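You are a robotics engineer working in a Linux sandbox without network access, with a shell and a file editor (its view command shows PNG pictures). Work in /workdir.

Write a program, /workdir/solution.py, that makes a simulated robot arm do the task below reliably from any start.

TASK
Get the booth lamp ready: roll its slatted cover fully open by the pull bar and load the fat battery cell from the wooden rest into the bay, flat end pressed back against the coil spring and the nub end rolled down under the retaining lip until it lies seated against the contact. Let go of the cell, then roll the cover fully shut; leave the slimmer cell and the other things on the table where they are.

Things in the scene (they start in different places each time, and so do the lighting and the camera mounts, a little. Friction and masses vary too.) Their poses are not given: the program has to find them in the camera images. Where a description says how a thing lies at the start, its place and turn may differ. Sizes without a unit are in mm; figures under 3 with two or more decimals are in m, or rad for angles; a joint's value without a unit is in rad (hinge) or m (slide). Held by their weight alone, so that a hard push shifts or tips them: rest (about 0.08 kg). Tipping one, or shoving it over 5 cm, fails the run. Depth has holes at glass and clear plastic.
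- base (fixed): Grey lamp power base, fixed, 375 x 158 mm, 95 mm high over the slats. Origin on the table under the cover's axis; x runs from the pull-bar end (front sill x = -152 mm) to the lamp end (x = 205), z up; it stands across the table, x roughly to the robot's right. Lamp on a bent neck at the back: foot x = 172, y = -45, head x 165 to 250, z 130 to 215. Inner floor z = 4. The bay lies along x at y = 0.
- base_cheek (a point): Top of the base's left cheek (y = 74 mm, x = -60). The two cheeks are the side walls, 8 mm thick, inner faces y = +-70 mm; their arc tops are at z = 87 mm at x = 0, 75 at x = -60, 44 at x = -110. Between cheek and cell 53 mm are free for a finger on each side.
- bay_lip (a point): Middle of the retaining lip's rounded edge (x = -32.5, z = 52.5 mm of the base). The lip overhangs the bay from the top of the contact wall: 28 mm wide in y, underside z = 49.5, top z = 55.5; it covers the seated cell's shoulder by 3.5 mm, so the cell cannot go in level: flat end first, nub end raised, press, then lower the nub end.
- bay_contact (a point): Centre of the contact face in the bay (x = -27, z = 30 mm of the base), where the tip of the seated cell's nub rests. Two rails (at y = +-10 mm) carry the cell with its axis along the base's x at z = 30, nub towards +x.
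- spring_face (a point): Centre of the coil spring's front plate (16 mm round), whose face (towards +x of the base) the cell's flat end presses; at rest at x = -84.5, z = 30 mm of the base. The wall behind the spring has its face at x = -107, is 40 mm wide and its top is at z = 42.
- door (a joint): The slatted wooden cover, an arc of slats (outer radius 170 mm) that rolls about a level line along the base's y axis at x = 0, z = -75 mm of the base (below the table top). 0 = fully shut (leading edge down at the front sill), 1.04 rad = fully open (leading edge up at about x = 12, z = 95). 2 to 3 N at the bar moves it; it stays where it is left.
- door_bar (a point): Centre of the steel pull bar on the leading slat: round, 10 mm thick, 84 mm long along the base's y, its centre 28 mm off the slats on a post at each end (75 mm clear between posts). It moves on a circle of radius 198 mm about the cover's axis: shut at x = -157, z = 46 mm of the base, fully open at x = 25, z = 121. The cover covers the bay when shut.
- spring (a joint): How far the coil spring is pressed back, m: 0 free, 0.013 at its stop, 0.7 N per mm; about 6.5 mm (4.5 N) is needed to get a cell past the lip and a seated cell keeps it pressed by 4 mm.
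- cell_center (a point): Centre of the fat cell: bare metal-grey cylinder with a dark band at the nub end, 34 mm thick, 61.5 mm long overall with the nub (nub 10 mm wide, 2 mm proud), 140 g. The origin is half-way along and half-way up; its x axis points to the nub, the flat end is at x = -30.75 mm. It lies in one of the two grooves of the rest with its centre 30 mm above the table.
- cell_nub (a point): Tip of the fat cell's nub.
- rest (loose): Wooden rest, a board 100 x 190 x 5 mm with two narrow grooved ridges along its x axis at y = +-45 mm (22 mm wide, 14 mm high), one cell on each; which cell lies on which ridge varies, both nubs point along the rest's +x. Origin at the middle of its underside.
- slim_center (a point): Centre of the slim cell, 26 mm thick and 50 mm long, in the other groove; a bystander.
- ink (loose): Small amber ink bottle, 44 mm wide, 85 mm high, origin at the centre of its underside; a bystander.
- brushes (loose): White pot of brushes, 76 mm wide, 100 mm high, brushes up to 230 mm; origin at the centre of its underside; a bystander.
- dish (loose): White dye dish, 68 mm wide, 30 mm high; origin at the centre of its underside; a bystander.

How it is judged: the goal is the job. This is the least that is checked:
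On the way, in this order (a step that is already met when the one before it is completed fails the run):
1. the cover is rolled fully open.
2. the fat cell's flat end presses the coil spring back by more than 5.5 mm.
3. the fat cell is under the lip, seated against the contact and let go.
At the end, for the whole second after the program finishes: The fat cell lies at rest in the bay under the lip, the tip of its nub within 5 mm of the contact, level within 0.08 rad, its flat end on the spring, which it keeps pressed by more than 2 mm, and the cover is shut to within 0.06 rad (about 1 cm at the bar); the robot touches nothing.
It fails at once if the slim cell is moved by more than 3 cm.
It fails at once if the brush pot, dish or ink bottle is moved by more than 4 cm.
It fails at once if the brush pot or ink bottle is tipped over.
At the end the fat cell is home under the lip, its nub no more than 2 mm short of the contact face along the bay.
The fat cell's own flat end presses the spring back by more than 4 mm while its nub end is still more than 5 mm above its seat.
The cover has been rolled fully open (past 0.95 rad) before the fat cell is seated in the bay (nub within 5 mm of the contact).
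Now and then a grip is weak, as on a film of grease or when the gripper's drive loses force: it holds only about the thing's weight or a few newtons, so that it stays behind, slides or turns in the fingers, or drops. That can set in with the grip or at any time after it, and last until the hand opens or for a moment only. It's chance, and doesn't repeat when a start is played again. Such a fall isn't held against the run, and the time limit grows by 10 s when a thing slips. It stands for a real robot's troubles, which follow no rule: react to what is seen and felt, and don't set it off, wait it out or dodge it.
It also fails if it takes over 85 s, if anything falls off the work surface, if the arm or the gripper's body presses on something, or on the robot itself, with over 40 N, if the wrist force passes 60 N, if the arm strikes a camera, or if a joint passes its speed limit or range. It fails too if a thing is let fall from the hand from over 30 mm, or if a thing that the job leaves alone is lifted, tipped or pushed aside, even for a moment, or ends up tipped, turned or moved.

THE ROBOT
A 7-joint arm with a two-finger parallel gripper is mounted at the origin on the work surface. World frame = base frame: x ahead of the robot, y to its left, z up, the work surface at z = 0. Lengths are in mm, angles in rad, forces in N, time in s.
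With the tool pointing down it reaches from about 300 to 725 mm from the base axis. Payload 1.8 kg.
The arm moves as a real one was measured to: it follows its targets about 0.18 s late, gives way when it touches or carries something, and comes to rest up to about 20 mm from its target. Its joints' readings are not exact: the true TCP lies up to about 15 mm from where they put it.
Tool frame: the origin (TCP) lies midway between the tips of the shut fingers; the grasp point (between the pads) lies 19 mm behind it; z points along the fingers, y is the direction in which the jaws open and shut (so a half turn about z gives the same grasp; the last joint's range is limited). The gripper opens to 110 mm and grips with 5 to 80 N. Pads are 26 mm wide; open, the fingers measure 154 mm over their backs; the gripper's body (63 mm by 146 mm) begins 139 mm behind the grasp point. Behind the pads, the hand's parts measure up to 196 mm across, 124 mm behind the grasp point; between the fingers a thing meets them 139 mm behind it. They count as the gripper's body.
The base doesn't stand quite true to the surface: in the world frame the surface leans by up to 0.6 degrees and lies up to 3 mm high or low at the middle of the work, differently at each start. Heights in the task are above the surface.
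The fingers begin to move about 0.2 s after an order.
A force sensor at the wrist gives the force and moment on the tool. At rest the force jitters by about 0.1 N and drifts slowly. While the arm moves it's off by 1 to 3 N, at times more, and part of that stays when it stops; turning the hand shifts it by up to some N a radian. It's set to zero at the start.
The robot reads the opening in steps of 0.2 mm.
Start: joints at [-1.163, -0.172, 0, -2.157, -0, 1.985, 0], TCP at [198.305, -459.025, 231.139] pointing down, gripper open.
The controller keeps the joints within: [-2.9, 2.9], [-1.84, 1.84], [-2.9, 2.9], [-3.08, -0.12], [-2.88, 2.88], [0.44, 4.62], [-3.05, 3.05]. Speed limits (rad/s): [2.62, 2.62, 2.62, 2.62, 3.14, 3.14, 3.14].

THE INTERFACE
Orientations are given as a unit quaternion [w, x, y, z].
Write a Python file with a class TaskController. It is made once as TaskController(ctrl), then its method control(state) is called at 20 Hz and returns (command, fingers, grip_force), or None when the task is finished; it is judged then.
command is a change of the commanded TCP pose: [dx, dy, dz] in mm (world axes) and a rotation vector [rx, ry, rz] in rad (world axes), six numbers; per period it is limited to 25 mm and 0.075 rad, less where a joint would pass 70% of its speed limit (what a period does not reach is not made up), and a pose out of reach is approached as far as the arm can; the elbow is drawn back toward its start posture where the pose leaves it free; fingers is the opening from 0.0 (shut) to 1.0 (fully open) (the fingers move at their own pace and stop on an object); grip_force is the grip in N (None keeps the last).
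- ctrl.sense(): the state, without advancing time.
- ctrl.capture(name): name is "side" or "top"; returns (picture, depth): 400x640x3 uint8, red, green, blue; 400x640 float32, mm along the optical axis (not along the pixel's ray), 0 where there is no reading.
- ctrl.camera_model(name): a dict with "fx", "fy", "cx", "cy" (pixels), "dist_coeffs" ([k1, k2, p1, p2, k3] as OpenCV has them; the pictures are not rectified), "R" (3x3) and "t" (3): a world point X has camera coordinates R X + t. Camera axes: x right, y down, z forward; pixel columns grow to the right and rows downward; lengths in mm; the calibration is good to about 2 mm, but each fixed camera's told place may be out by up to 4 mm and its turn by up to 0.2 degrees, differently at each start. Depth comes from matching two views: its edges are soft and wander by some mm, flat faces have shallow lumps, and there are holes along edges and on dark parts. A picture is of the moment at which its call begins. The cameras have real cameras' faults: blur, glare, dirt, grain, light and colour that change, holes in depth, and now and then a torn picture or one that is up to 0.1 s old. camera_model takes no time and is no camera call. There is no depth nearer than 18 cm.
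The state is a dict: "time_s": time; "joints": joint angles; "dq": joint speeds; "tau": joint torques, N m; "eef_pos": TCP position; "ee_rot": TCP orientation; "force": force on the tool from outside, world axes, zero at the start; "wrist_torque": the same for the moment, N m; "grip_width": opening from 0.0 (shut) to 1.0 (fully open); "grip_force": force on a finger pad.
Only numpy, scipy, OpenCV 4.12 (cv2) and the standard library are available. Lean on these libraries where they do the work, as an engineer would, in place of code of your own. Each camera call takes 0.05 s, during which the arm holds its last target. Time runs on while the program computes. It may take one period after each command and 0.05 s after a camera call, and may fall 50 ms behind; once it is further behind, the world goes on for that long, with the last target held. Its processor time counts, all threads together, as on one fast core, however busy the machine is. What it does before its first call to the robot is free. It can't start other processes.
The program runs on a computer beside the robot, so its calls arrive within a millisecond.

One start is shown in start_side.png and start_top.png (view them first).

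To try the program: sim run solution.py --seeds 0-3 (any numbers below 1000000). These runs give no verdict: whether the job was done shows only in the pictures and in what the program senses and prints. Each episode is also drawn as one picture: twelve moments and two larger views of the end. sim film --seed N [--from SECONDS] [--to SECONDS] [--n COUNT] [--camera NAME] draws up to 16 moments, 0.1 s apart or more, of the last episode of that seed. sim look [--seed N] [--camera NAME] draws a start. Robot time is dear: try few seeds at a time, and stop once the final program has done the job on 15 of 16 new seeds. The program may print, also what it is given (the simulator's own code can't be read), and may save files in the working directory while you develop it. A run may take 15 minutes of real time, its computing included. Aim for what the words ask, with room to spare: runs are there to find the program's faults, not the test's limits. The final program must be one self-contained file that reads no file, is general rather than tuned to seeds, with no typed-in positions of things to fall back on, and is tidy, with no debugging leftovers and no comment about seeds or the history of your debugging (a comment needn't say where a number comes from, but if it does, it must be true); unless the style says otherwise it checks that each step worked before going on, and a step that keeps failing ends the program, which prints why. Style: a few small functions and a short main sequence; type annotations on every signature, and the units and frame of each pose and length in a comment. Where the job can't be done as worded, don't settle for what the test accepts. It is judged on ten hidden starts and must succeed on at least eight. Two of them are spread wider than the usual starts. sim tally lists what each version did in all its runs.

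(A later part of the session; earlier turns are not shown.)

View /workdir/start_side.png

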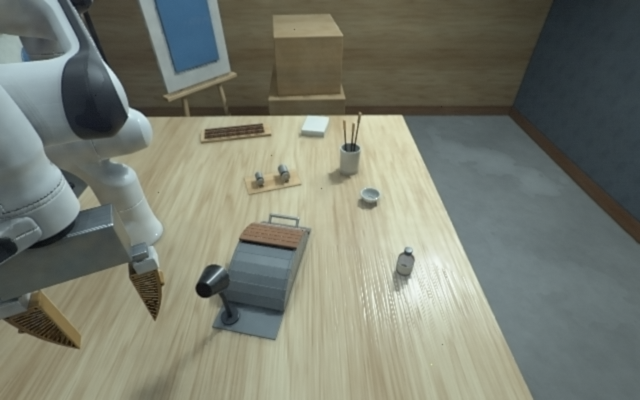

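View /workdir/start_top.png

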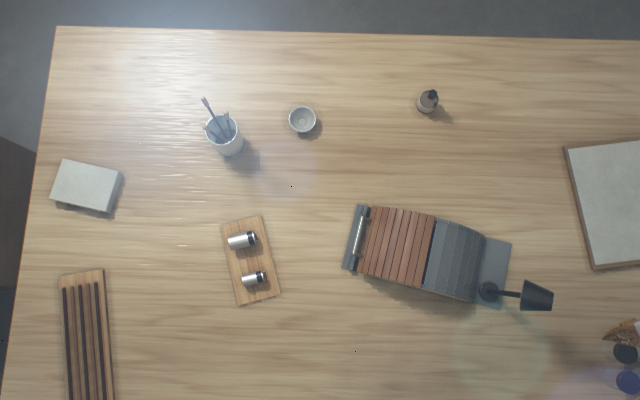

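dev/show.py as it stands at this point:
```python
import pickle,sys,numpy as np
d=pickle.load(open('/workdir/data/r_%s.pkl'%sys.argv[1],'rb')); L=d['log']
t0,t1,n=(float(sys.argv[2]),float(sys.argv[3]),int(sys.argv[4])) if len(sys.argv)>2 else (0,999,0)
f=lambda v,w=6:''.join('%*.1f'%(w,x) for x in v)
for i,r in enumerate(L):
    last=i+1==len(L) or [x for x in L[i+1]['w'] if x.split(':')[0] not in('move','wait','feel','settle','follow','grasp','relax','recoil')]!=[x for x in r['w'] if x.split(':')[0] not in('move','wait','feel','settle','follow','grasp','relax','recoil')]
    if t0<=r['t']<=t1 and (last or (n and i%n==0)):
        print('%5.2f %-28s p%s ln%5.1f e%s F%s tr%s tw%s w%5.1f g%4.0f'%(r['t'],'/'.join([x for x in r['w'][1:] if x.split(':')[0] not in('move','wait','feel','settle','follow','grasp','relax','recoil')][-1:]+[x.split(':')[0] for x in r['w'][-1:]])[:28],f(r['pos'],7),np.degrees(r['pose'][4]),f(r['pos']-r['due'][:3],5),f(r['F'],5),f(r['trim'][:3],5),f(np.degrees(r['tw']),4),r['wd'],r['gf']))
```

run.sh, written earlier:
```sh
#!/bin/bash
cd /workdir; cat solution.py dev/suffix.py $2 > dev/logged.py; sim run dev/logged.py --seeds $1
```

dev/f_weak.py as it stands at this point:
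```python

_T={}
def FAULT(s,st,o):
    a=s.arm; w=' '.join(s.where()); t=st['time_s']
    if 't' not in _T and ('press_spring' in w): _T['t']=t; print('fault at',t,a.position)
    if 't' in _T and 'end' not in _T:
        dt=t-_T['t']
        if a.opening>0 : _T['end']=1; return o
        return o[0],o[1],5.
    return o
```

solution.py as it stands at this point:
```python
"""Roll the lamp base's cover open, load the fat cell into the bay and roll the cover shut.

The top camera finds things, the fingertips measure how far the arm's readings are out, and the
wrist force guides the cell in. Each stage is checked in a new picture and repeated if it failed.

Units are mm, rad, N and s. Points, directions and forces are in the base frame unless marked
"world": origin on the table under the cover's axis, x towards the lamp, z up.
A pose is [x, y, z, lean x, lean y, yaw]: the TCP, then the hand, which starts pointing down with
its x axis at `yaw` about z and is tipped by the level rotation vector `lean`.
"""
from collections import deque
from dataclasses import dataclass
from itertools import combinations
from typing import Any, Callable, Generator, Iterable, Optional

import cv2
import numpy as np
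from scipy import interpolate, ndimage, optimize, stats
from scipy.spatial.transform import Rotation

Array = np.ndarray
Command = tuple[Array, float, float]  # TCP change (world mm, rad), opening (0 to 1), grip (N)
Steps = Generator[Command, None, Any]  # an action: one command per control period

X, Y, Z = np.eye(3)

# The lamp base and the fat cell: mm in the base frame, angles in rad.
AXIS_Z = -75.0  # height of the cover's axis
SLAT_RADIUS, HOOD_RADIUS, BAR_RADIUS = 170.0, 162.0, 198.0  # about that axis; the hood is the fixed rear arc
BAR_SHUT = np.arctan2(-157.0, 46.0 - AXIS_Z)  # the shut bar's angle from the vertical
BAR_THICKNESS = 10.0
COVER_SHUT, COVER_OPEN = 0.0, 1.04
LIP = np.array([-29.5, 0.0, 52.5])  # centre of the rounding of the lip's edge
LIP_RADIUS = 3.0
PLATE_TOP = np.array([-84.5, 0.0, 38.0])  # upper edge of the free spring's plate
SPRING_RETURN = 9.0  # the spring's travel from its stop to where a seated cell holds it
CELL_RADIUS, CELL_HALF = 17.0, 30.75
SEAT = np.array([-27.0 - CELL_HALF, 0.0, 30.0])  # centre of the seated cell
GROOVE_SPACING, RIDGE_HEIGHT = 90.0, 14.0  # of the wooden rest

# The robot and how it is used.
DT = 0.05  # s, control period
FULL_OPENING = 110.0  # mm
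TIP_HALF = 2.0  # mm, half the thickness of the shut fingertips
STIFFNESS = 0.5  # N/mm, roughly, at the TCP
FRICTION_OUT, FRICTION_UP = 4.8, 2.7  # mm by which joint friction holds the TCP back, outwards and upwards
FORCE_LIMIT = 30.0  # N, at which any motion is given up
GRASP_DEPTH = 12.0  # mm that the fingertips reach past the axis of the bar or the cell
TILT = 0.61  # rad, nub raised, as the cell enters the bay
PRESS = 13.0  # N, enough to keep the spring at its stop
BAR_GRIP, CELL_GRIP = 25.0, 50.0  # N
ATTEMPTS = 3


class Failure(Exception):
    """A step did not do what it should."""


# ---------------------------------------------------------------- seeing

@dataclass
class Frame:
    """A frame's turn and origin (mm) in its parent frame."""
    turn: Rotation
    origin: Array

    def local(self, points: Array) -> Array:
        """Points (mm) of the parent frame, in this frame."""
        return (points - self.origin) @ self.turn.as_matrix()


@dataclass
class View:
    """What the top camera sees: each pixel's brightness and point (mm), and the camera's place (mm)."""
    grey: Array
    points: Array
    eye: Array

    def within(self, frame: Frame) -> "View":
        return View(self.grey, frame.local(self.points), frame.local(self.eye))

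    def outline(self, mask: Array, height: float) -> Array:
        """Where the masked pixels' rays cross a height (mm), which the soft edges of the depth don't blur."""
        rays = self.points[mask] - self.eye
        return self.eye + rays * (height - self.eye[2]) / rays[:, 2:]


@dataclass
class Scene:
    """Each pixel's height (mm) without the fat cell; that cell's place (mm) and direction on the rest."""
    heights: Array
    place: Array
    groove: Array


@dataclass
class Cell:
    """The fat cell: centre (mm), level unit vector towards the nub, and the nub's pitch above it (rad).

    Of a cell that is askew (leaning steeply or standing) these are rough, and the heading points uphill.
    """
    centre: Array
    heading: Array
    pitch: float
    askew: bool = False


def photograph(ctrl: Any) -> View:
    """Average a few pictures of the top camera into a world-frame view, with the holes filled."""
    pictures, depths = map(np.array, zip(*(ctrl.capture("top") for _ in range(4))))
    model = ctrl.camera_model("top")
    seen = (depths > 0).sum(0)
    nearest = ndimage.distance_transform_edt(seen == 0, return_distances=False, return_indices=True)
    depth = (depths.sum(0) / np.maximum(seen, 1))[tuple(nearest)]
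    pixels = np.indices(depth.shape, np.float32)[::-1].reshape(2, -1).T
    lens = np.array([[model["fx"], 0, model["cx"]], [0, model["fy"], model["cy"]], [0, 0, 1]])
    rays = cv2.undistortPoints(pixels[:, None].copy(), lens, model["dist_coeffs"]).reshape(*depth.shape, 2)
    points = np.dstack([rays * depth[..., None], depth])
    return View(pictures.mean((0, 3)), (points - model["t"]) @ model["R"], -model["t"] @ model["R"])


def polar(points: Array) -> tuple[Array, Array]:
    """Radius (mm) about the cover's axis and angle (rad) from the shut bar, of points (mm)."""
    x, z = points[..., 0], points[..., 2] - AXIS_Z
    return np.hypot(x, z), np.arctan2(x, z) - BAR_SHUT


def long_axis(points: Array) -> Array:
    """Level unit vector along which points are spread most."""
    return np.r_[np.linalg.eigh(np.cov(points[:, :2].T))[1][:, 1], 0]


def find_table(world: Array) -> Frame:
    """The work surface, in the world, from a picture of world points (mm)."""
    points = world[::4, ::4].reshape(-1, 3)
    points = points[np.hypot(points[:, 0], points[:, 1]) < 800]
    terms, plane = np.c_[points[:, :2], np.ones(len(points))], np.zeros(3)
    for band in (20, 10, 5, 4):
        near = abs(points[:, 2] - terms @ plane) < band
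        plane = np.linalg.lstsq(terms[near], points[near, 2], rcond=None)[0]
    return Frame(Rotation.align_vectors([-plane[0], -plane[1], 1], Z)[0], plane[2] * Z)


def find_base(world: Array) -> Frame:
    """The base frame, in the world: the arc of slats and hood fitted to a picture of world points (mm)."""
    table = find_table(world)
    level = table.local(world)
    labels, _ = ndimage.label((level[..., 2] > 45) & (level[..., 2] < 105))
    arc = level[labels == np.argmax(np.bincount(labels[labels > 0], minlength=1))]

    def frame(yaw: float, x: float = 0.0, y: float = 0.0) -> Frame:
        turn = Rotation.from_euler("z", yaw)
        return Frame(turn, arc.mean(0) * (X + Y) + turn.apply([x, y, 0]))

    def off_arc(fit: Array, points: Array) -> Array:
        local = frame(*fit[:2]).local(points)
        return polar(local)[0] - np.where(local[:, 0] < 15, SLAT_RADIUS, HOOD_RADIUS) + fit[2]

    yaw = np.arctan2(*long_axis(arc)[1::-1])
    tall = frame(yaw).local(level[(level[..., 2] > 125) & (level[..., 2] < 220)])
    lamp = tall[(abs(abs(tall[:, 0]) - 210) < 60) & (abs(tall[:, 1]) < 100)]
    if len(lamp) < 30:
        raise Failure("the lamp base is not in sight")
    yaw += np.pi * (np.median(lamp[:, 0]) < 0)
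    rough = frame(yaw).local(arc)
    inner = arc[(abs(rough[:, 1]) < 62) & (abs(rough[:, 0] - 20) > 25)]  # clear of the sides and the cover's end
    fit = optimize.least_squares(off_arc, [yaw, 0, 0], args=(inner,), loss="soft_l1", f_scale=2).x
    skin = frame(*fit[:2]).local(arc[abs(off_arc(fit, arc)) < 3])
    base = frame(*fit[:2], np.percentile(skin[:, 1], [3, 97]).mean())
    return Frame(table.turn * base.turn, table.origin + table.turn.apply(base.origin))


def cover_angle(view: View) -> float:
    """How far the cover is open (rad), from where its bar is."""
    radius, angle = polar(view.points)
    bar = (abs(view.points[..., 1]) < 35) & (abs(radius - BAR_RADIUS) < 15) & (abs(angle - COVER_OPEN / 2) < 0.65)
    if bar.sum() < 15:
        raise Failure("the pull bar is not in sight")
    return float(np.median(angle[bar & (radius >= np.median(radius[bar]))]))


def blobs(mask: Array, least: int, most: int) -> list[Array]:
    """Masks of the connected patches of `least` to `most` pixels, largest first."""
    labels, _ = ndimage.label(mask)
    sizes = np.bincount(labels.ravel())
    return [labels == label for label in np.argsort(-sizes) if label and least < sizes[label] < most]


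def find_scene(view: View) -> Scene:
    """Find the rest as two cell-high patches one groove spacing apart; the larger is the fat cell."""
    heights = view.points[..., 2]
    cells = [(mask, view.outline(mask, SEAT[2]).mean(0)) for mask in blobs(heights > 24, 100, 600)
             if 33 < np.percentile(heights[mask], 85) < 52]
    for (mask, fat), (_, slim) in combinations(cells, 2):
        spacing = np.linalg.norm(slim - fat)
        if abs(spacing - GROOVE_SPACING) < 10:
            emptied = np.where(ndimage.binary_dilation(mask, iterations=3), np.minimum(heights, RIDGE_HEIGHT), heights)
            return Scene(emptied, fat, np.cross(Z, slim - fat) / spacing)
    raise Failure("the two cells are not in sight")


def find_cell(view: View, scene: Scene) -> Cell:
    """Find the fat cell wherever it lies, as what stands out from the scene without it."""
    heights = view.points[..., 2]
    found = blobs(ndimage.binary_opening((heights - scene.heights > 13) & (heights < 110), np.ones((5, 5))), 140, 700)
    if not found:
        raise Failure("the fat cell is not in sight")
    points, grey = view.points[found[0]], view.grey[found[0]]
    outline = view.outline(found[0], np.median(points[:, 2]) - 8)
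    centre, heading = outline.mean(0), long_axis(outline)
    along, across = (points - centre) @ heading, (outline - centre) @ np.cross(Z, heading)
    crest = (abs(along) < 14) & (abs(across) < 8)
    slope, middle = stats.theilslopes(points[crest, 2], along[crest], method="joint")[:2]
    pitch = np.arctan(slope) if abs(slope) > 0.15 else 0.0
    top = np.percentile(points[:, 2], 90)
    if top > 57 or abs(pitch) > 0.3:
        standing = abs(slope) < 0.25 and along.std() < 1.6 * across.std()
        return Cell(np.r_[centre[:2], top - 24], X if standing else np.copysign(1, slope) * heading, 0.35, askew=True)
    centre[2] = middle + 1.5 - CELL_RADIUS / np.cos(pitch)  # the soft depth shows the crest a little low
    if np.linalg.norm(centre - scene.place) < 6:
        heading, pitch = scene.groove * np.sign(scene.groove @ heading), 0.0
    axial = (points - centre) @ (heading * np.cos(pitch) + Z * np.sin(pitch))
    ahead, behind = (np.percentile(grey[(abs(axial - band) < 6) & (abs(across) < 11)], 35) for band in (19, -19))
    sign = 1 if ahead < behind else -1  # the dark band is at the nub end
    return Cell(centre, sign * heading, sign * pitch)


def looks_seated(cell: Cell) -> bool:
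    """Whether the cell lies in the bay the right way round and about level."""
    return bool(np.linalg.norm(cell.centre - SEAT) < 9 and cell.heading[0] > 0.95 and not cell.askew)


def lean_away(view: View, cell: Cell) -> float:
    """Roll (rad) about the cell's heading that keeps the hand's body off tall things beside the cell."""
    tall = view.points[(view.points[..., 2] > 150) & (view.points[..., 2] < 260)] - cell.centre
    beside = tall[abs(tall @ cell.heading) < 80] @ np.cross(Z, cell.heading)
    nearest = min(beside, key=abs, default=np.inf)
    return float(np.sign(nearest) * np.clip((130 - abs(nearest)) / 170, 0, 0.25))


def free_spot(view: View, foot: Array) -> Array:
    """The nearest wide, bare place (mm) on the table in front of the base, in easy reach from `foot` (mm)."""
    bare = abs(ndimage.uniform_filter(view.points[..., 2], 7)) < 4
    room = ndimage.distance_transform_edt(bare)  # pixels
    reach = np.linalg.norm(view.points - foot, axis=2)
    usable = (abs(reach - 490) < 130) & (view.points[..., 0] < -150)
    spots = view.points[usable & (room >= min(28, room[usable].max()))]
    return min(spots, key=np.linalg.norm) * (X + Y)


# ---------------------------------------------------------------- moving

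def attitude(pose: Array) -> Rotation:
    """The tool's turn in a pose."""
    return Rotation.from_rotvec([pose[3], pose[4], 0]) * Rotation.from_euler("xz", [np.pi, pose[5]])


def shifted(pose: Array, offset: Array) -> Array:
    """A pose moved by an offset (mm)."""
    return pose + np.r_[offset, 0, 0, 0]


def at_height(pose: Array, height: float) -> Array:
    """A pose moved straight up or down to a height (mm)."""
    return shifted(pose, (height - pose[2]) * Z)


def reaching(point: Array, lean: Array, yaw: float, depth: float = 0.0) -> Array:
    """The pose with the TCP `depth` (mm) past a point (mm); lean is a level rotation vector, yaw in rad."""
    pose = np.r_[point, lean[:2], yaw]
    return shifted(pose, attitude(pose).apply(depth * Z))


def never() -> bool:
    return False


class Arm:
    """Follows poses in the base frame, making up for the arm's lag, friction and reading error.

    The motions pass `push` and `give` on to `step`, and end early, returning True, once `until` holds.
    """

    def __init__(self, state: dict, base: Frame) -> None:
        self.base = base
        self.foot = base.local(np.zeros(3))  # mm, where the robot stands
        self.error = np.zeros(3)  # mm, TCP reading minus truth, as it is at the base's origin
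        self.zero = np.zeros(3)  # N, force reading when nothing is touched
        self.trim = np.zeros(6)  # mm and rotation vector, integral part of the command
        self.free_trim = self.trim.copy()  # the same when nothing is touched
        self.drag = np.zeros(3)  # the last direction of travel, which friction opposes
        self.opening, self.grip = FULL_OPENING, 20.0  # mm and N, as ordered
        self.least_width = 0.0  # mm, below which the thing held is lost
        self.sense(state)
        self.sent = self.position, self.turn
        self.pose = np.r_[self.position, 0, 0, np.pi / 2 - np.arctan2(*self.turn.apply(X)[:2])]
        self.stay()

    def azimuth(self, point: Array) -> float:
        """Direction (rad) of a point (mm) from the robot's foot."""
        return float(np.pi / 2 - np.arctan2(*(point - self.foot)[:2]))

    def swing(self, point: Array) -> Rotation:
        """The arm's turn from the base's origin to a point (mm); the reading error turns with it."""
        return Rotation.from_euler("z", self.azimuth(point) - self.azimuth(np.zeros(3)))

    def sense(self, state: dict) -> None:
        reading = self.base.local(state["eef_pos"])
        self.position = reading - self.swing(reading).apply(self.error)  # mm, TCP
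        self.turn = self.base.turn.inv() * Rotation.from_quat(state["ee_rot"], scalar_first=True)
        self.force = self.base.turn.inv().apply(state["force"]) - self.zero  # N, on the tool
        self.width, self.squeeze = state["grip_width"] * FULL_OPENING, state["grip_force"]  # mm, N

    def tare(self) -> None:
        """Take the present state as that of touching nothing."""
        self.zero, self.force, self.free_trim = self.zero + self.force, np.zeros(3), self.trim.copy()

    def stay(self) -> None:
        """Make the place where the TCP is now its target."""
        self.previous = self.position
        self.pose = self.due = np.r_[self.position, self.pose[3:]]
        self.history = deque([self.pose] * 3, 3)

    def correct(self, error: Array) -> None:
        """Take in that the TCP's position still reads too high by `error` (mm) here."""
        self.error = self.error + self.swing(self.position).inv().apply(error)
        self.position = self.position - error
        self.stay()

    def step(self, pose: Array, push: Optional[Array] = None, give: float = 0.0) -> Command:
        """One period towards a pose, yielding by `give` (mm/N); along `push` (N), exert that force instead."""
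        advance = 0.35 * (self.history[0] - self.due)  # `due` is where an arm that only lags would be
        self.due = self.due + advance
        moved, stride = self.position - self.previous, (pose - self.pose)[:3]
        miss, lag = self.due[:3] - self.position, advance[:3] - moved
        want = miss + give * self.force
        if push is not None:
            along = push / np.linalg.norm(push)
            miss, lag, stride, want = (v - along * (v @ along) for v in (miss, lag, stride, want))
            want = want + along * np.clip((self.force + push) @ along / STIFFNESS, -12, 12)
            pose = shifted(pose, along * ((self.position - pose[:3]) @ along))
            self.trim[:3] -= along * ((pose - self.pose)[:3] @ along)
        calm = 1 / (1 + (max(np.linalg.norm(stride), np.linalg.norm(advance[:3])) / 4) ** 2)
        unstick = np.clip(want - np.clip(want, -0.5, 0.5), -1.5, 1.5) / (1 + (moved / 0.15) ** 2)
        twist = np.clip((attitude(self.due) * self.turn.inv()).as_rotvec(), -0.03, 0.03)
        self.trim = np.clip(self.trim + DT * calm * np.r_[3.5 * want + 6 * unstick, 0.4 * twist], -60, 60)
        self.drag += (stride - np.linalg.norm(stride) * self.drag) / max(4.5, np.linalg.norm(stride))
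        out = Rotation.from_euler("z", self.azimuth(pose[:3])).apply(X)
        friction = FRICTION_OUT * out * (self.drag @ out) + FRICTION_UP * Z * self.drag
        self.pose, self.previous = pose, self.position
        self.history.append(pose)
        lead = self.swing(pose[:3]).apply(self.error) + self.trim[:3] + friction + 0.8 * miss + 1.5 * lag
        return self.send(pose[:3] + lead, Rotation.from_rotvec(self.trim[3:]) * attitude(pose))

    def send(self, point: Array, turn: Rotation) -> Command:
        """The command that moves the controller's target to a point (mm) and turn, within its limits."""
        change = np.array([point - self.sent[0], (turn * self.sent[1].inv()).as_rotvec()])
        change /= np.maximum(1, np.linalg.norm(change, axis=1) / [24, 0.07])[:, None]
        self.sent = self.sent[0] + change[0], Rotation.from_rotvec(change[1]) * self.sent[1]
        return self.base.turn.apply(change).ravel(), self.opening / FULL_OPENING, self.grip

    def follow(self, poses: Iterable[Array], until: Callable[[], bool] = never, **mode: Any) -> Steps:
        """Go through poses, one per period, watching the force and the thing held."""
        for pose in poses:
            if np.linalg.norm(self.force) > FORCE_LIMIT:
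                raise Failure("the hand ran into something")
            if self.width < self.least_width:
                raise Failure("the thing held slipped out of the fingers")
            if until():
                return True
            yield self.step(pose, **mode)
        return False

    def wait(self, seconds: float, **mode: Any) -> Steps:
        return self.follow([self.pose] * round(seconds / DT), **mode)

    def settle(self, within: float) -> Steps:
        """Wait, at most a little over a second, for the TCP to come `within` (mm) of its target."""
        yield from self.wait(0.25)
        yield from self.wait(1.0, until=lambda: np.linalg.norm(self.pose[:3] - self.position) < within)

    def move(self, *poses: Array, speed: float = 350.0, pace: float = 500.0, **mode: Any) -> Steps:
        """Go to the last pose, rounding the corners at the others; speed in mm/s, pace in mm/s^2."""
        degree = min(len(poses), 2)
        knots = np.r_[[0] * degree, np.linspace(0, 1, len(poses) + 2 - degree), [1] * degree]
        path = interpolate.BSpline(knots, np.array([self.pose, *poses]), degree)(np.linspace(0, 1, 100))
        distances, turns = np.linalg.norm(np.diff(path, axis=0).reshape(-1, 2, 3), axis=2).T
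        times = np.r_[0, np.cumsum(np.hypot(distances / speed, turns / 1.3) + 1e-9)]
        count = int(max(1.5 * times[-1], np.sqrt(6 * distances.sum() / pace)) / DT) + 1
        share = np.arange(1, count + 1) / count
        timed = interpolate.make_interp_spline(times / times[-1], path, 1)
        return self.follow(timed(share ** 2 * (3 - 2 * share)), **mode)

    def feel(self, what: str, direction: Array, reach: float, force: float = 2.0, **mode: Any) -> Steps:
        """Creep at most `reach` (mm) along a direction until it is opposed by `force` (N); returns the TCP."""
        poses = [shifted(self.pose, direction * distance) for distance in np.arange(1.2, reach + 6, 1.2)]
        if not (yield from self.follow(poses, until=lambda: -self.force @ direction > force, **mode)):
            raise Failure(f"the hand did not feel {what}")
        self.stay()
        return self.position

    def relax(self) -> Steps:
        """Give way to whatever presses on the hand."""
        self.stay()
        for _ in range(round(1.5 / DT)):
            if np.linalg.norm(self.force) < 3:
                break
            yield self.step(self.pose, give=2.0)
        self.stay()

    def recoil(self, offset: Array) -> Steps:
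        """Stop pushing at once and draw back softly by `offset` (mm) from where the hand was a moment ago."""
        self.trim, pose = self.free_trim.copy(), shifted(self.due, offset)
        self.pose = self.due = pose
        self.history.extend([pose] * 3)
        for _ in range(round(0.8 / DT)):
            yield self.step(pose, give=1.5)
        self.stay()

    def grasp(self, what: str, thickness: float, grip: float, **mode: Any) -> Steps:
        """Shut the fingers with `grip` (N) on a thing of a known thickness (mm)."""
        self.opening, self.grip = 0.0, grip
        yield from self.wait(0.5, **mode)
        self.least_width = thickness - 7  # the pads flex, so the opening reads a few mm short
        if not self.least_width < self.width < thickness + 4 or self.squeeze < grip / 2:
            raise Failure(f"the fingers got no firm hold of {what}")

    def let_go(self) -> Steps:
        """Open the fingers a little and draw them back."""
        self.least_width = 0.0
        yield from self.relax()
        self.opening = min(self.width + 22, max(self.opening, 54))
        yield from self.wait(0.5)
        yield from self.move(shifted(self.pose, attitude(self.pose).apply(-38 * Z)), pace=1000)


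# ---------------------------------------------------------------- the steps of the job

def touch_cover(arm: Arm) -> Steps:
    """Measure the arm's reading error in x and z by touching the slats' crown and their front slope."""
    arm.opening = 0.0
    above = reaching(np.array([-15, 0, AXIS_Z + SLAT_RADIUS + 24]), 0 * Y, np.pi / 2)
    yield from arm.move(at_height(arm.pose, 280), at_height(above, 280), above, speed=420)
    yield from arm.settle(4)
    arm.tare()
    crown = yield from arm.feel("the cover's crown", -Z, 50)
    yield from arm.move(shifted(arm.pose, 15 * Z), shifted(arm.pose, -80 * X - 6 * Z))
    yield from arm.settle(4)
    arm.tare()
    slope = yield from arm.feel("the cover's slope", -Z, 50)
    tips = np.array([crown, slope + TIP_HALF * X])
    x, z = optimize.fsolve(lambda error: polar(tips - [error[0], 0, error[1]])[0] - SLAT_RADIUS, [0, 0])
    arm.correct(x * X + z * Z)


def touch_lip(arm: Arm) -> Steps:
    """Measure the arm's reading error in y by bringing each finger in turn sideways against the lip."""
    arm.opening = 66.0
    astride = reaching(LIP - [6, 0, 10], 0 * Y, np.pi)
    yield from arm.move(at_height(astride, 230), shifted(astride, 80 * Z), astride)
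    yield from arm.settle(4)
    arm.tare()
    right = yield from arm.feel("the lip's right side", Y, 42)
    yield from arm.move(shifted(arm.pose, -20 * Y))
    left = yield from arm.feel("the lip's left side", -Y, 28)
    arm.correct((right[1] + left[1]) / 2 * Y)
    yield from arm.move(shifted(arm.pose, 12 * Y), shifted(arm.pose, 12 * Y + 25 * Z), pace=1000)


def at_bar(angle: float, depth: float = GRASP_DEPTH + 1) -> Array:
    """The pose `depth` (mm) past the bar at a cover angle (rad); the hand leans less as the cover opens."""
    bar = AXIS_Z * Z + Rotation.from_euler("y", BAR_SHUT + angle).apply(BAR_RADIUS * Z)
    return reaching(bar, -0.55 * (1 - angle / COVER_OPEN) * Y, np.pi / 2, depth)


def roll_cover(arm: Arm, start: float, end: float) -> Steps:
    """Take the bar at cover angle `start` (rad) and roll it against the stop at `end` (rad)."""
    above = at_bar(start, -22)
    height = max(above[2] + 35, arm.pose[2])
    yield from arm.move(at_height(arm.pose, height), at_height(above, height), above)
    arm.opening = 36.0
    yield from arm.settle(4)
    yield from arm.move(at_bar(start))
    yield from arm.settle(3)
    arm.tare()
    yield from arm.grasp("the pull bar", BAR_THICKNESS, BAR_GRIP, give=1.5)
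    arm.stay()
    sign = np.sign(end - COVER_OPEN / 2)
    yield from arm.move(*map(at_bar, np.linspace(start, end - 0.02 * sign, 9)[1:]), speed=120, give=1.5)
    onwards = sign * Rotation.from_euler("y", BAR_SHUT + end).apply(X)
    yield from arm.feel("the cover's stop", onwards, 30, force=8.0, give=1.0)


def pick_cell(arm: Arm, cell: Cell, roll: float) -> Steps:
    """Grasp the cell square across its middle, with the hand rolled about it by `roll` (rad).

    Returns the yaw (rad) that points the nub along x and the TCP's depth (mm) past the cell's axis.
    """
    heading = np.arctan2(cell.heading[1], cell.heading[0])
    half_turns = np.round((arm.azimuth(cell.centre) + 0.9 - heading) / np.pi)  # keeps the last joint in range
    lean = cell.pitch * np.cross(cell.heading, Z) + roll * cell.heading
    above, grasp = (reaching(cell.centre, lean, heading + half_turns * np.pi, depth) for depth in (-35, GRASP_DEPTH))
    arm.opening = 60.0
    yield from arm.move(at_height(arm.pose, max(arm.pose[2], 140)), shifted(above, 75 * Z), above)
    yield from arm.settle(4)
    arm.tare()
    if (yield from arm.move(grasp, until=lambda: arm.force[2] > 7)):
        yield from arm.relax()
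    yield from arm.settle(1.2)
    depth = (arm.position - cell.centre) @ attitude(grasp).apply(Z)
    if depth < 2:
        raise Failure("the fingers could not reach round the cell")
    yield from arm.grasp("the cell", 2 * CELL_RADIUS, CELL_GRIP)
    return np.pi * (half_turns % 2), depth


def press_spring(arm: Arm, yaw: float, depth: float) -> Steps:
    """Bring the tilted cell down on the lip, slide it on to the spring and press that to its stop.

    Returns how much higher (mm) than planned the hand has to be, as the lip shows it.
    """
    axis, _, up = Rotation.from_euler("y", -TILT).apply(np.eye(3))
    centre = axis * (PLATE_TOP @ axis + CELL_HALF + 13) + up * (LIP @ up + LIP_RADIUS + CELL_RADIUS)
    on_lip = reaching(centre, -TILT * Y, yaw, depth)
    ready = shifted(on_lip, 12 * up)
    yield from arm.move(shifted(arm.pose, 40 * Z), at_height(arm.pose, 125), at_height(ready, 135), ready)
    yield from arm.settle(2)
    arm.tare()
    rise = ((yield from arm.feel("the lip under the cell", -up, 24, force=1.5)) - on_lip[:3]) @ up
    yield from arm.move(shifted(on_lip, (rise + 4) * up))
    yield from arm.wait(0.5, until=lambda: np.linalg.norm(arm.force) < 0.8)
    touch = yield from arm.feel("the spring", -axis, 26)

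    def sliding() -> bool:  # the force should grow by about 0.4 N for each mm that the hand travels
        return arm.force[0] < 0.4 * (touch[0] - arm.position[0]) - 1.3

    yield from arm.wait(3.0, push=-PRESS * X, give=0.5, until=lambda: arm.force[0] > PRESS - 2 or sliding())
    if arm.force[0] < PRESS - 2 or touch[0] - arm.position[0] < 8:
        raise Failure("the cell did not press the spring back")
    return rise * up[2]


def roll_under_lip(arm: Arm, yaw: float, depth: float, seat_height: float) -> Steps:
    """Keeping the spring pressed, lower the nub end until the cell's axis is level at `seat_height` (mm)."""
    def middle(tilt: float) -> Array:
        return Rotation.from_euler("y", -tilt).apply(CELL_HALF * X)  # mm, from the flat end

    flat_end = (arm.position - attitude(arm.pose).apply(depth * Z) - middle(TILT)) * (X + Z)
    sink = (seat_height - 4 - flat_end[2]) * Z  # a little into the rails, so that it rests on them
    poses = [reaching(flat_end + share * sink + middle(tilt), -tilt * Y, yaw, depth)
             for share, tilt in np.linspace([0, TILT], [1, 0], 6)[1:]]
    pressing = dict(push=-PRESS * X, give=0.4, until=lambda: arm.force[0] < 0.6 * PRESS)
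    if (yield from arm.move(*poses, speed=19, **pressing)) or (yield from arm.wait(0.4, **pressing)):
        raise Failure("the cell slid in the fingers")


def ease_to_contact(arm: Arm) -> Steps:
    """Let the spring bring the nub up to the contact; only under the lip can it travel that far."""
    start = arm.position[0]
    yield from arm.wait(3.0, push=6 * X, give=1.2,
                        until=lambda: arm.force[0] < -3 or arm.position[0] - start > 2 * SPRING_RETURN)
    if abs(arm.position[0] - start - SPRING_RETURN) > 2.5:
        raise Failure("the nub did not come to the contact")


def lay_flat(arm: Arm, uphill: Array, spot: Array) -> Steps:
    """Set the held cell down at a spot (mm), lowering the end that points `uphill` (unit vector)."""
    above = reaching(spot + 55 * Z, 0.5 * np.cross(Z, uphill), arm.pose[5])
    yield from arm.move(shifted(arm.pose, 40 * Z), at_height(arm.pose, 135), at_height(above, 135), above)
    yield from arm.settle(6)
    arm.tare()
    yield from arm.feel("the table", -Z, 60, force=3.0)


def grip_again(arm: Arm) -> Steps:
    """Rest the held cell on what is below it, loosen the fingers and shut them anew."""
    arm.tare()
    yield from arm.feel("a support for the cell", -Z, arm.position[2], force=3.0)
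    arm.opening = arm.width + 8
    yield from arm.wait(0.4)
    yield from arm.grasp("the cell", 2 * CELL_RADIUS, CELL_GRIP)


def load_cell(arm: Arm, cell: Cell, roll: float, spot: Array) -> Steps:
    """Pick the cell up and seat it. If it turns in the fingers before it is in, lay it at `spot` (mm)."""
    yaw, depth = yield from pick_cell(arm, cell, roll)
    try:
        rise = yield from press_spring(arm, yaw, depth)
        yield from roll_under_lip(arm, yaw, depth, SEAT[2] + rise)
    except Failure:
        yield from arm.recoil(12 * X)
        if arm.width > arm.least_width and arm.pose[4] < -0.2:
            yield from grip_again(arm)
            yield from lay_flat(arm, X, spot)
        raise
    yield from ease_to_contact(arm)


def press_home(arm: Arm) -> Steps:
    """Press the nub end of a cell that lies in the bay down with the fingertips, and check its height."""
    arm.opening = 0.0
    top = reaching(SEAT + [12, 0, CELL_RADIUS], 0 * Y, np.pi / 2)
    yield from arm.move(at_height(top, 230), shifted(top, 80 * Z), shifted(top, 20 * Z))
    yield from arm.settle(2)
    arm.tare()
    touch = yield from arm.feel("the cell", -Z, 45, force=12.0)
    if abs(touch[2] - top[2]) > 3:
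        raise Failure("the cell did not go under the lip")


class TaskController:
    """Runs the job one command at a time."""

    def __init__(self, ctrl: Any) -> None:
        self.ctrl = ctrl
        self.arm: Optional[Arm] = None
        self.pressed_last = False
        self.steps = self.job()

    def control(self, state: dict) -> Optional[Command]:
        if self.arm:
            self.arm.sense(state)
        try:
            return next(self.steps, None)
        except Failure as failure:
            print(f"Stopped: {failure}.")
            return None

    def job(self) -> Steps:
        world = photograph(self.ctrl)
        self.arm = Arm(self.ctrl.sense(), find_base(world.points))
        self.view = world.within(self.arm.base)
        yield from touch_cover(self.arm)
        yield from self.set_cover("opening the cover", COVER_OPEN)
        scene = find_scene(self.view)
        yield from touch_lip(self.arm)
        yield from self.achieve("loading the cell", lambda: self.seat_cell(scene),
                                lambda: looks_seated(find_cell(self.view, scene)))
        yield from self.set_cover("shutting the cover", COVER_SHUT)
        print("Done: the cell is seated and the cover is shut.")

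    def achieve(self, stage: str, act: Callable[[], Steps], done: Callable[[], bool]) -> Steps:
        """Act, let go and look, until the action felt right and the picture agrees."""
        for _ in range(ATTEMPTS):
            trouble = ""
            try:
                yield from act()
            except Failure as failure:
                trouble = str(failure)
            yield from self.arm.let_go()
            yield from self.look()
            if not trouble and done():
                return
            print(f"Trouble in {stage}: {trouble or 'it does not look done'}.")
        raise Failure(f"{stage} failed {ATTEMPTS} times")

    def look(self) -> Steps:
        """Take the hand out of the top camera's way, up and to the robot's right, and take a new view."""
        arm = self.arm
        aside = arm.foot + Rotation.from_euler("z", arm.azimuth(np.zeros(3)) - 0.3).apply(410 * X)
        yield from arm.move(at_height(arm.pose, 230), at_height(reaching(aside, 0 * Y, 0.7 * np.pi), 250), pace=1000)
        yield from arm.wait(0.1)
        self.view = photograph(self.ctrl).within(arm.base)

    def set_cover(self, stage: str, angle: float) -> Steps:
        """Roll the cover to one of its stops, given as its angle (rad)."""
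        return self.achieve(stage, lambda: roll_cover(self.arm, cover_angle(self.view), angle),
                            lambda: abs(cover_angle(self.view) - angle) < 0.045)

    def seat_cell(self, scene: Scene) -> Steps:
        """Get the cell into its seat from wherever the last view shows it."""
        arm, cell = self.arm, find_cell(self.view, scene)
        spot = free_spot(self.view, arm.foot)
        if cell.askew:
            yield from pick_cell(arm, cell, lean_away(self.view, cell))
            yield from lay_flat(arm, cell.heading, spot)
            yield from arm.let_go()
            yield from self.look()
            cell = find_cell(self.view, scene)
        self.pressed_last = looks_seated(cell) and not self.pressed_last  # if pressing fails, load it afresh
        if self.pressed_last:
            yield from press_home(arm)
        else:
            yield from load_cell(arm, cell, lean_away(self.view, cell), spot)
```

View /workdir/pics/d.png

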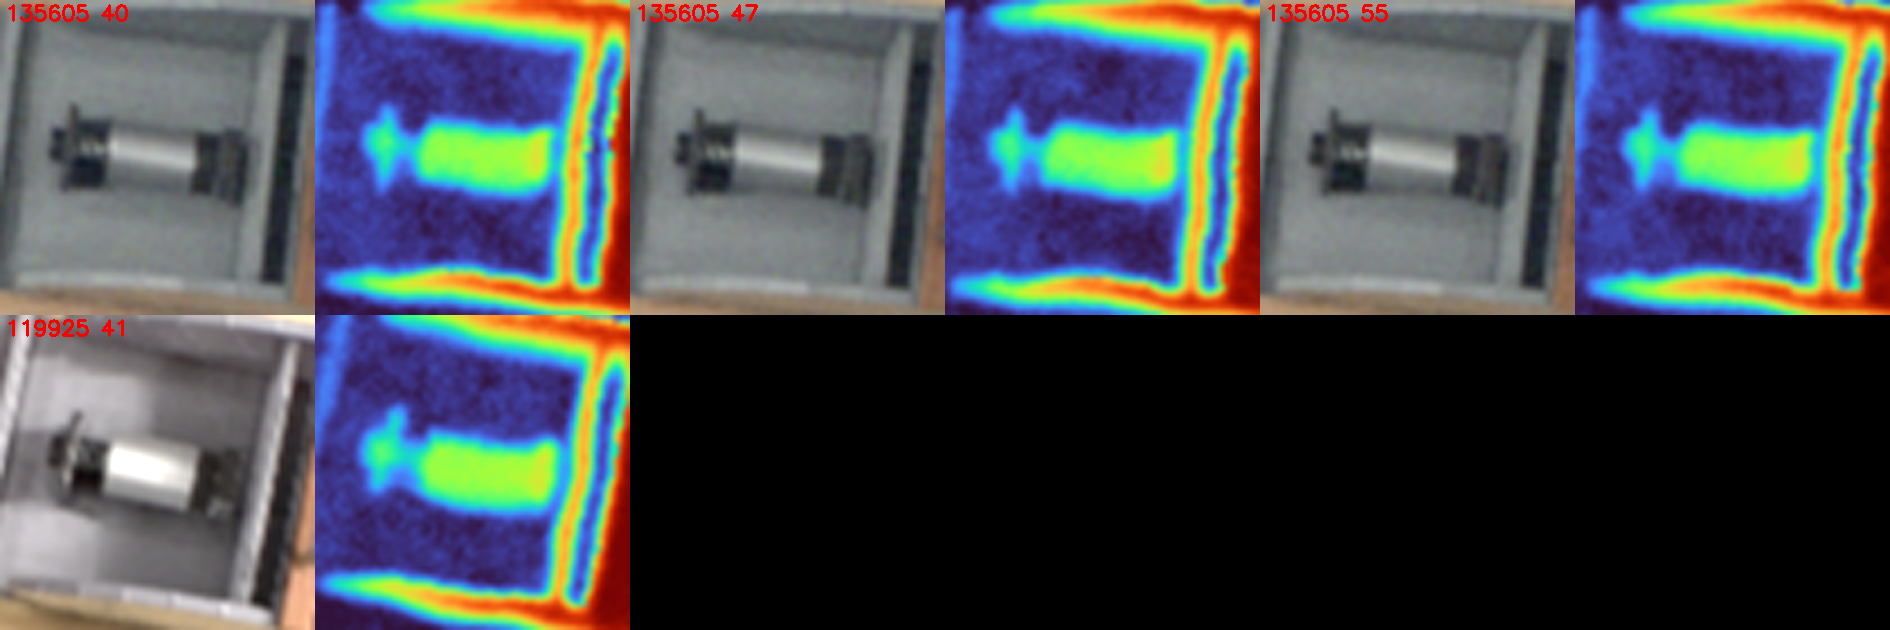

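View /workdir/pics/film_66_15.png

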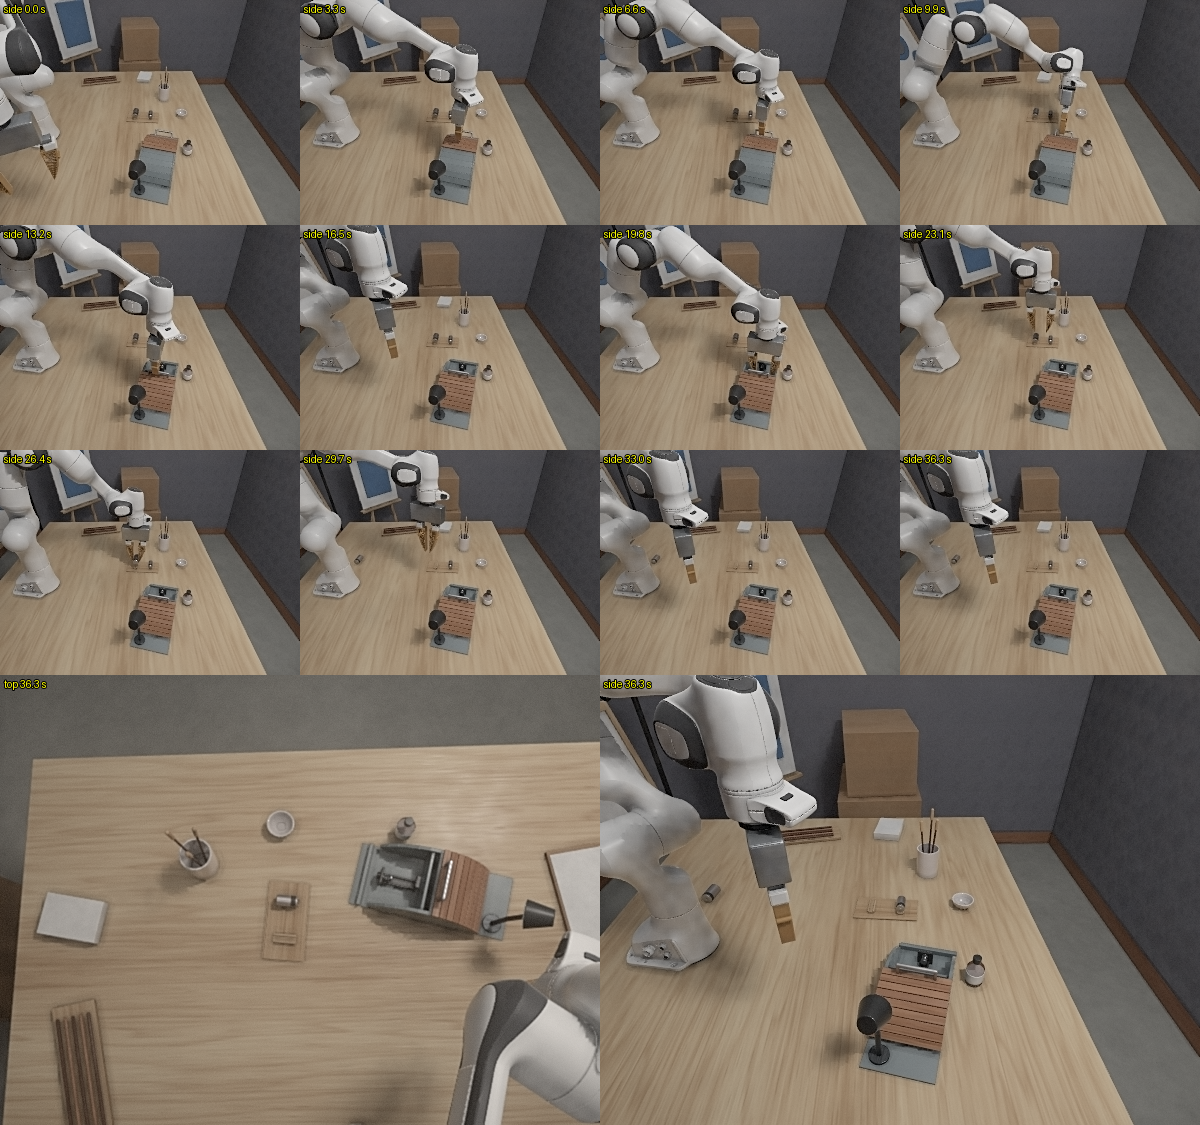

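```bash
cd /workdir; python3 dev/show.py 135605 51.2 52.4 1 | cut -c1-150; python3 - <<'E'
s=open('solution.py').read()
def rep(a,b):
    global s
    assert s.count(a)==1,a
    s=s.replace(a,b)
a=s.index('    def recoil'); b=s.index('    def grasp')
s=s[:a]+'''    def recoil(self, offset: Array) -> Steps:
        """Stop pushing at once, and come to rest `offset` (mm) from where the hand was a moment ago."""
        self.trim = self.free_trim.copy()
        point = self.due[:3] + offset + self.swing(self.position).apply(self.error) + self.trim[:3]
        for _ in range(round(0.7 / DT)):
            yield self.send(point, self.sent[1])  # without feedback, which would overshoot such a step
        self.stay()

'''+s[b:]
rep('''    Returns how much higher (mm) than planned the hand has to be, as the lip shows it.''','''    Takes the hand's yaw (rad) and the TCP's depth (mm) past the cell's axis; returns that depth as felt.''')
rep("    return rise * up[2]\n","    return depth - rise\n")
rep("push=-PRESS * X, give=0.5, until","push=-PRESS * X, give=0.8, until")
rep('''def roll_under_lip(arm: Arm, yaw: float, depth: float, seat_height: float) -> Steps:
    """Keeping the spring pressed, lower the nub end until the cell's axis is level at `seat_height` (mm)."""''','''def roll_under_lip(arm: Arm, yaw: float, depth: float) -> Steps:
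    """Keeping the spring pressed, lower the nub end until the cell is level; yaw in rad, depth in mm."""''')
rep("seat_height - 4","SEAT[2] - 4")
rep('''    pressing = dict(push=-PRESS * X, give=0.4, until=lambda: arm.force[0] < 0.6 * PRESS)
''','''    pressing = dict(push=-PRESS * X, give=0.5,
                    until=lambda: arm.force[0] < 0.6 * PRESS or arm.position[0] < arm.due[0] - 5)
''')
rep('''        rise = yield from press_spring(arm, yaw, depth)
        yield from roll_under_lip(arm, yaw, depth, SEAT[2] + rise)''','''        depth = yield from press_spring(arm, yaw, depth)
        yield from roll_under_lip(arm, yaw, depth)''')
rep('''    touch = yield from arm.feel("the cell", -Z, 45, force=12.0)
    if abs(touch[2] - top[2]) > 3:''','''    yield from arm.feel("the cell", -Z, 45, force=12.0)
    yield from arm.relax()
    if abs(arm.position[2] - top[2]) > 3:''')
open('solution.py','w').write(s)
E
```

```text
51.22 pick_cell:513/follow         p  -59.4    2.4   16.8 ln  0.0 e  0.1  0.5 -0.2 F -0.0 -0.6 -0.6 tr -1.2  1.5  3.8 tw 0.4 0.6 0.7 w 60.0 g   0
51.27 pick_cell:513/follow         p  -59.4    2.2   16.6 ln  0.0 e  0.2  0.3 -0.4 F  0.1 -0.3 -0.6 tr -1.2  1.4  3.8 tw 0.4 0.6 0.6 w 60.0 g   0
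51.32 pick_cell:513/follow         p  -59.4    2.1   16.5 ln  0.0 e  0.2  0.2 -0.6 F -0.0 -0.1 -0.6 tr -1.2  1.4  4.0 tw 0.4 0.6 0.6 w 60.0 g   0
51.37 pick_cell:513/follow         p  -59.4    2.1   16.5 ln  0.0 e  0.2  0.2 -0.6 F -0.1 -0.4 -0.3 tr -1.2  1.3  4.1 tw 0.4 0.6 0.6 w 51.0 g   0
51.42 pick_cell:513/follow         p  -59.4    2.2   16.5 ln  0.0 e  0.2  0.3 -0.5 F -1.0 -2.8  4.8 tr -1.3  1.3  4.2 tw 0.4 0.6 0.6 w 34.1 g   5
51.47 pick_cell:513/follow         p  -59.5    1.6   16.5 ln  0.0 e  0.1 -0.3 -0.5 F  0.6 -1.1  0.0 tr -1.3  1.3  4.3 tw 0.4 0.6 0.5 w 30.6 g  50
51.52 pick_cell:513/follow         p  -59.4    1.6   16.5 ln  0.0 e  0.1 -0.3 -0.5 F -0.2 -1.0  0.9 tr -1.3  1.4  4.3 tw 0.4 0.6 0.5 w 30.6 g  50
51.57 pick_cell:513/follow         p  -59.4    1.6   16.5 ln  0.0 e  0.1 -0.3 -0.5 F -0.0 -1.1  0.8 tr -1.3  1.4  4.4 tw 0.4 0.6 0.5 w 30.6 g  50
51.62 let_go:433/follow            p  -59.4    1.6   16.5 ln  0.0 e  0.0  0.0  0.0 F -0.1 -1.0 -0.1 tr -1.3  1.4  4.4 tw 0.4 0.6 0.5 w 31.1 g  15
51.67 let_go:433/follow            p  -59.4    1.6   16.5 ln  0.0 e -0.0 -0.0 -0.0 F -0.1 -0.9 -0.2 tr -1.3  1.4  4.4 tw 0.5 0.6 0.4 w 32.6 g   5
51.72 let_go:433/follow            p  -59.4    1.6   16.5 ln  0.0 e  0.0 -0.0 -0.0 F -0.2 -0.7 -0.2 tr -1.3  1.4  4.4 tw 0.5 0.6 0.4 w 32.9 g   4
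51.77 let_go:433/follow            p  -59.4    1.6   16.5 ln  0.0 e  0.0 -0.0 -0.1 F -0.0 -0.5 -0.1 tr -1.3  1.4  4.4 tw 0.5 0.6 0.4 w 32.9 g   4
51.82 let_go:433/follow            p  -59.3    1.6   16.4 ln  0.0 e  0.1 -0.1 -0.1 F -0.2 -0.7 -0.1 tr -1.4  1.4  4.5 tw 0.4 0.6 0.4 w 32.9 g   4
51.87 let_go:433/follow            p  -59.3    1.7   16.3 ln  0.0 e  0.1  0.1 -0.2 F  0.1 -0.2 -0.4 tr -1.4  1.4  4.5 tw 0.4 0.6 0.4 w 41.8 g   0
51.92 let_go:433/follow            p  -59.2    2.0   16.3 ln  0.0 e  0.2  0.4 -0.2 F -0.0 -0.1 -0.5 tr -1.4  1.4  4.5 tw 0.4 0.6 0.4 w 49.0 g   0
51.97 let_go:433/follow            p  -59.1    2.3   16.4 ln  0.0 e  0.4  0.7 -0.2 F  0.1  0.1 -0.2 tr -1.5  1.2  4.6 tw 0.3 0.6 0.4 w 51.8 g   0
52.02 let_go:433/follow            p  -59.0    2.5   16.4 ln  0.0 e  0.4  0.9 -0.1 F  0.2 -0.1 -0.2 tr -1.6  1.0  4.6 tw 0.3 0.6 0.4 w 52.5 g   0
52.07 let_go:433/follow            p  -58.9    2.5   16.3 ln  0.0 e  0.5  0.9 -0.2 F -0.0 -0.1 -0.2 tr -1.6  0.8  4.6 tw 0.3 0.6 0.4 w 53.0 g   0
52.12 let_go:434/follow            p  -58.9    2.5   16.2 ln  0.0 e  0.5  0.9 -0.4 F  0.1  0.0 -0.2 tr -1.7  0.5  4.7 tw 0.2 0.6 0.4 w 53.0 g   0
52.17 let_go:434/follow            p  -58.9    2.4   16.0 ln  0.0 e  0.5  0.8 -0.6 F  0.1 -0.2 -0.2 tr -1.8  0.4  4.8 tw 0.2 0.6 0.4 w 53.0 g   0
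52.22 let_go:434/follow            p  -58.9    2.3   15.8 ln  0.0 e  0.5  0.7 -0.7 F  0.0 -0.3 -0.3 tr -1.8  0.3  4.8 tw 0.2 0.6 0.4 w 53.0 g   0
52.27 let_go:434/follow            p  -58.9    2.2   15.8 ln  0.0 e  0.5  0.6 -1.1 F -0.0 -0.0 -0.5 tr -1.9  0.3  5.0 tw 0.2 0.6 0.3 w 53.0 g   0
52.32 let_go:434/follow            p  -58.9    2.5   16.3 ln  0.0 e  0.5  0.9 -1.9 F -0.1 -0.3 -1.2 tr -1.9  0.2  5.1 tw 0.2 0.6 0.3 w 53.0 g   0
52.37 let_go:434/follow            p  -59.1    3.2   17.7 ln  0.0 e  0.4  1.6 -2.8 F  0.1 -0.6 -1.7 tr -1.9  0.1  5.3 tw 0.1 0.6 0.3 w 53.0 g   0
```

```bash
cd /workdir; python3 - <<'E'
s=open('solution.py').read()
def rep(a,b):
    global s
    assert s.count(a)==1,a
    s=s.replace(a,b)
rep('''        self.width, self.squeeze = state["grip_width"] * FULL_OPENING, state["grip_force"]  # mm, N
''','''        self.width = state["grip_width"] * FULL_OPENING  # mm
        self.weak = state["grip_force"] < self.grip / 2
''')
rep("or self.squeeze < grip / 2:","or self.weak:")
rep("return arm.force[0] < 0.4 * (touch[0] - arm.position[0]) - 1.3","return arm.weak or arm.force[0] < 0.4 * (touch[0] - arm.position[0]) - 1.3")
rep("until=lambda: arm.force[0] < 0.6 * PRESS or","until=lambda: arm.weak or arm.force[0] < 0.6 * PRESS or")
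rep('''        self.opening = min(self.width + 22, max(self.opening, 54))
''','''        if self.opening == 0:
            self.opening = self.width + 22
''')
rep('''def touch_cover(arm: Arm) -> Steps:
    """Measure the arm's reading error in x and z by touching the slats' crown and their front slope."""
''','''def touch_cover(arm: Arm, angle: float) -> Steps:
    """Measure the arm's reading error in x and z on the crown and the slope of the cover, ajar by `angle` (rad)."""
''')
rep('''    yield from arm.move(shifted(arm.pose, 15 * Z), shifted(arm.pose, -80 * X - 6 * Z))
''','''    slope_x = max(-90, at_bar(angle, 0)[0] + 46)  # well behind the bar
    yield from arm.move(shifted(arm.pose, 15 * Z), shifted(arm.pose, (slope_x - crown[0]) * X - 3 * Z))
''')
rep('''arm.feel("the cover's slope", -Z, 50)''','''arm.feel("the cover's slope", -Z, 55)''')
rep("touch_cover(self.arm)","touch_cover(self.arm, cover_angle(self.view))")
open('solution.py','w').write(s)
open('dev/f_barlate.py','w').write(open('dev/f_late.py').read()+'''
_F=FAULT
def FAULT(s,st,o):
    a=s.arm
    if 'b' not in _T and 'roll_cover' in ' '.join(s.where()) and a.least_width>0 and a.position[0]>-80: _T['b']=1; a.least_width=50
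    return _F(s,st,o)
''')
open('dev/f_askew.py','w').write(open('dev/f_roll.py').read()+'''
def grip_again(arm):
    arm.tare(); yield from arm.move(np.r_[-68,0,arm.pose[2]+5,0,.2,arm.pose[5]])
    yield from arm.feel('x',-Z,60,force=3.); raise Failure('left askew')
''')
E
dev/run.sh 13 dev/f_barlate.py; dev/run.sh 16 dev/f_askew.py; dev/run.sh 17 dev/f_roll.py;  dev/run.sh 18 dev/f_weak.py; sim tally | tail -5
```

```text
seed 13: ran (65.36 s, 0.41 s of it while the program computed)
  peaks (forces smoothed over 0.04 s; joint_speed as a share of its limit): {'wrist_N': 17.09, 'joint_speed': 0.37}
  printed:
    Trouble in opening the cover: the thing held slipped out of the fingers.
    fault at 42.275 [-64.5  -1.3  27.2]
    Trouble in loading the cell: the cell slid in the fingers.
    Done: the cell is seated and the cover is shut.
    tag 135605 error [13.6  6.4 -1.9]
seed 13 drawn, picture: /workdir/pics/film_67_13.png
1 run
seed 16: ran (82.5 s, 0.35 s of it while the program computed)
  peaks (forces smoothed over 0.04 s; joint_speed as a share of its limit): {'wrist_N': 17.74, 'joint_speed': 0.45}
  printed:
    fault at 33.325 [-75.6  -4.9  54. ]
    Trouble in loading the cell: left askew.
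    Done: the cell is seated and the cover is shut.
    tag 78832 error [ 7.1 11.8  3.2]
seed 16 drawn, picture: /workdir/pics/film_68_16.png
1 run
seed 17: ran (74.87 s, 0.42 s of it while the program computed)
  peaks (forces smoothed over 0.04 s; joint_speed as a share of its limit): {'wrist_N': 19.52, 'joint_speed': 0.38}
  printed:
    fault at 33.775 [-81.5  -4.7  56. ]
    Trouble in loading the cell: the cell slid in the fingers.
    Done: the cell is seated and the cover is shut.
    tag 100429 error [13.  11.4  4.6]
seed 17 drawn, picture: /workdir/pics/film_69_17.png
1 run
seed 18: ran (69.74 s, 0.29 s of it while the program computed)
  peaks (forces smoothed over 0.04 s; joint_speed as a share of its limit): {'wrist_N': 18.72, 'joint_speed': 0.39}
  printed:
    fault at 25.3167 [-347.6 -161.5   16.9]
    Trouble in loading the cell: the cell did not press the spring back.
    Done: the cell is seated and the cover is shut.
    tag 121542 error [ 7.5  5.6 11.6]
seed 18 drawn, picture: /workdir/pics/film_70_18.png
1 run
version 18, dev/logged.py: 1 runs, on seeds 13; peak wrist force 17 N, highest fall 0 mm, largest shift of a thing to be left alone 2 mm
version 19, dev/logged.py: 1 runs, on seeds 16; peak wrist force 18 N, highest fall 1 mm, largest shift of a thing to be left alone 0 mm
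version 20, dev/logged.py: 1 runs, on seeds 17; peak wrist force 20 N, highest fall 4 mm, largest shift of a thing to be left alone 1 mm
version 21, dev/logged.py: 1 runs, on seeds 18; peak wrist force 19 N, highest fall 1 mm, largest shift of a thing to be left alone 0 mm
The program as it stands hasn't run.
```

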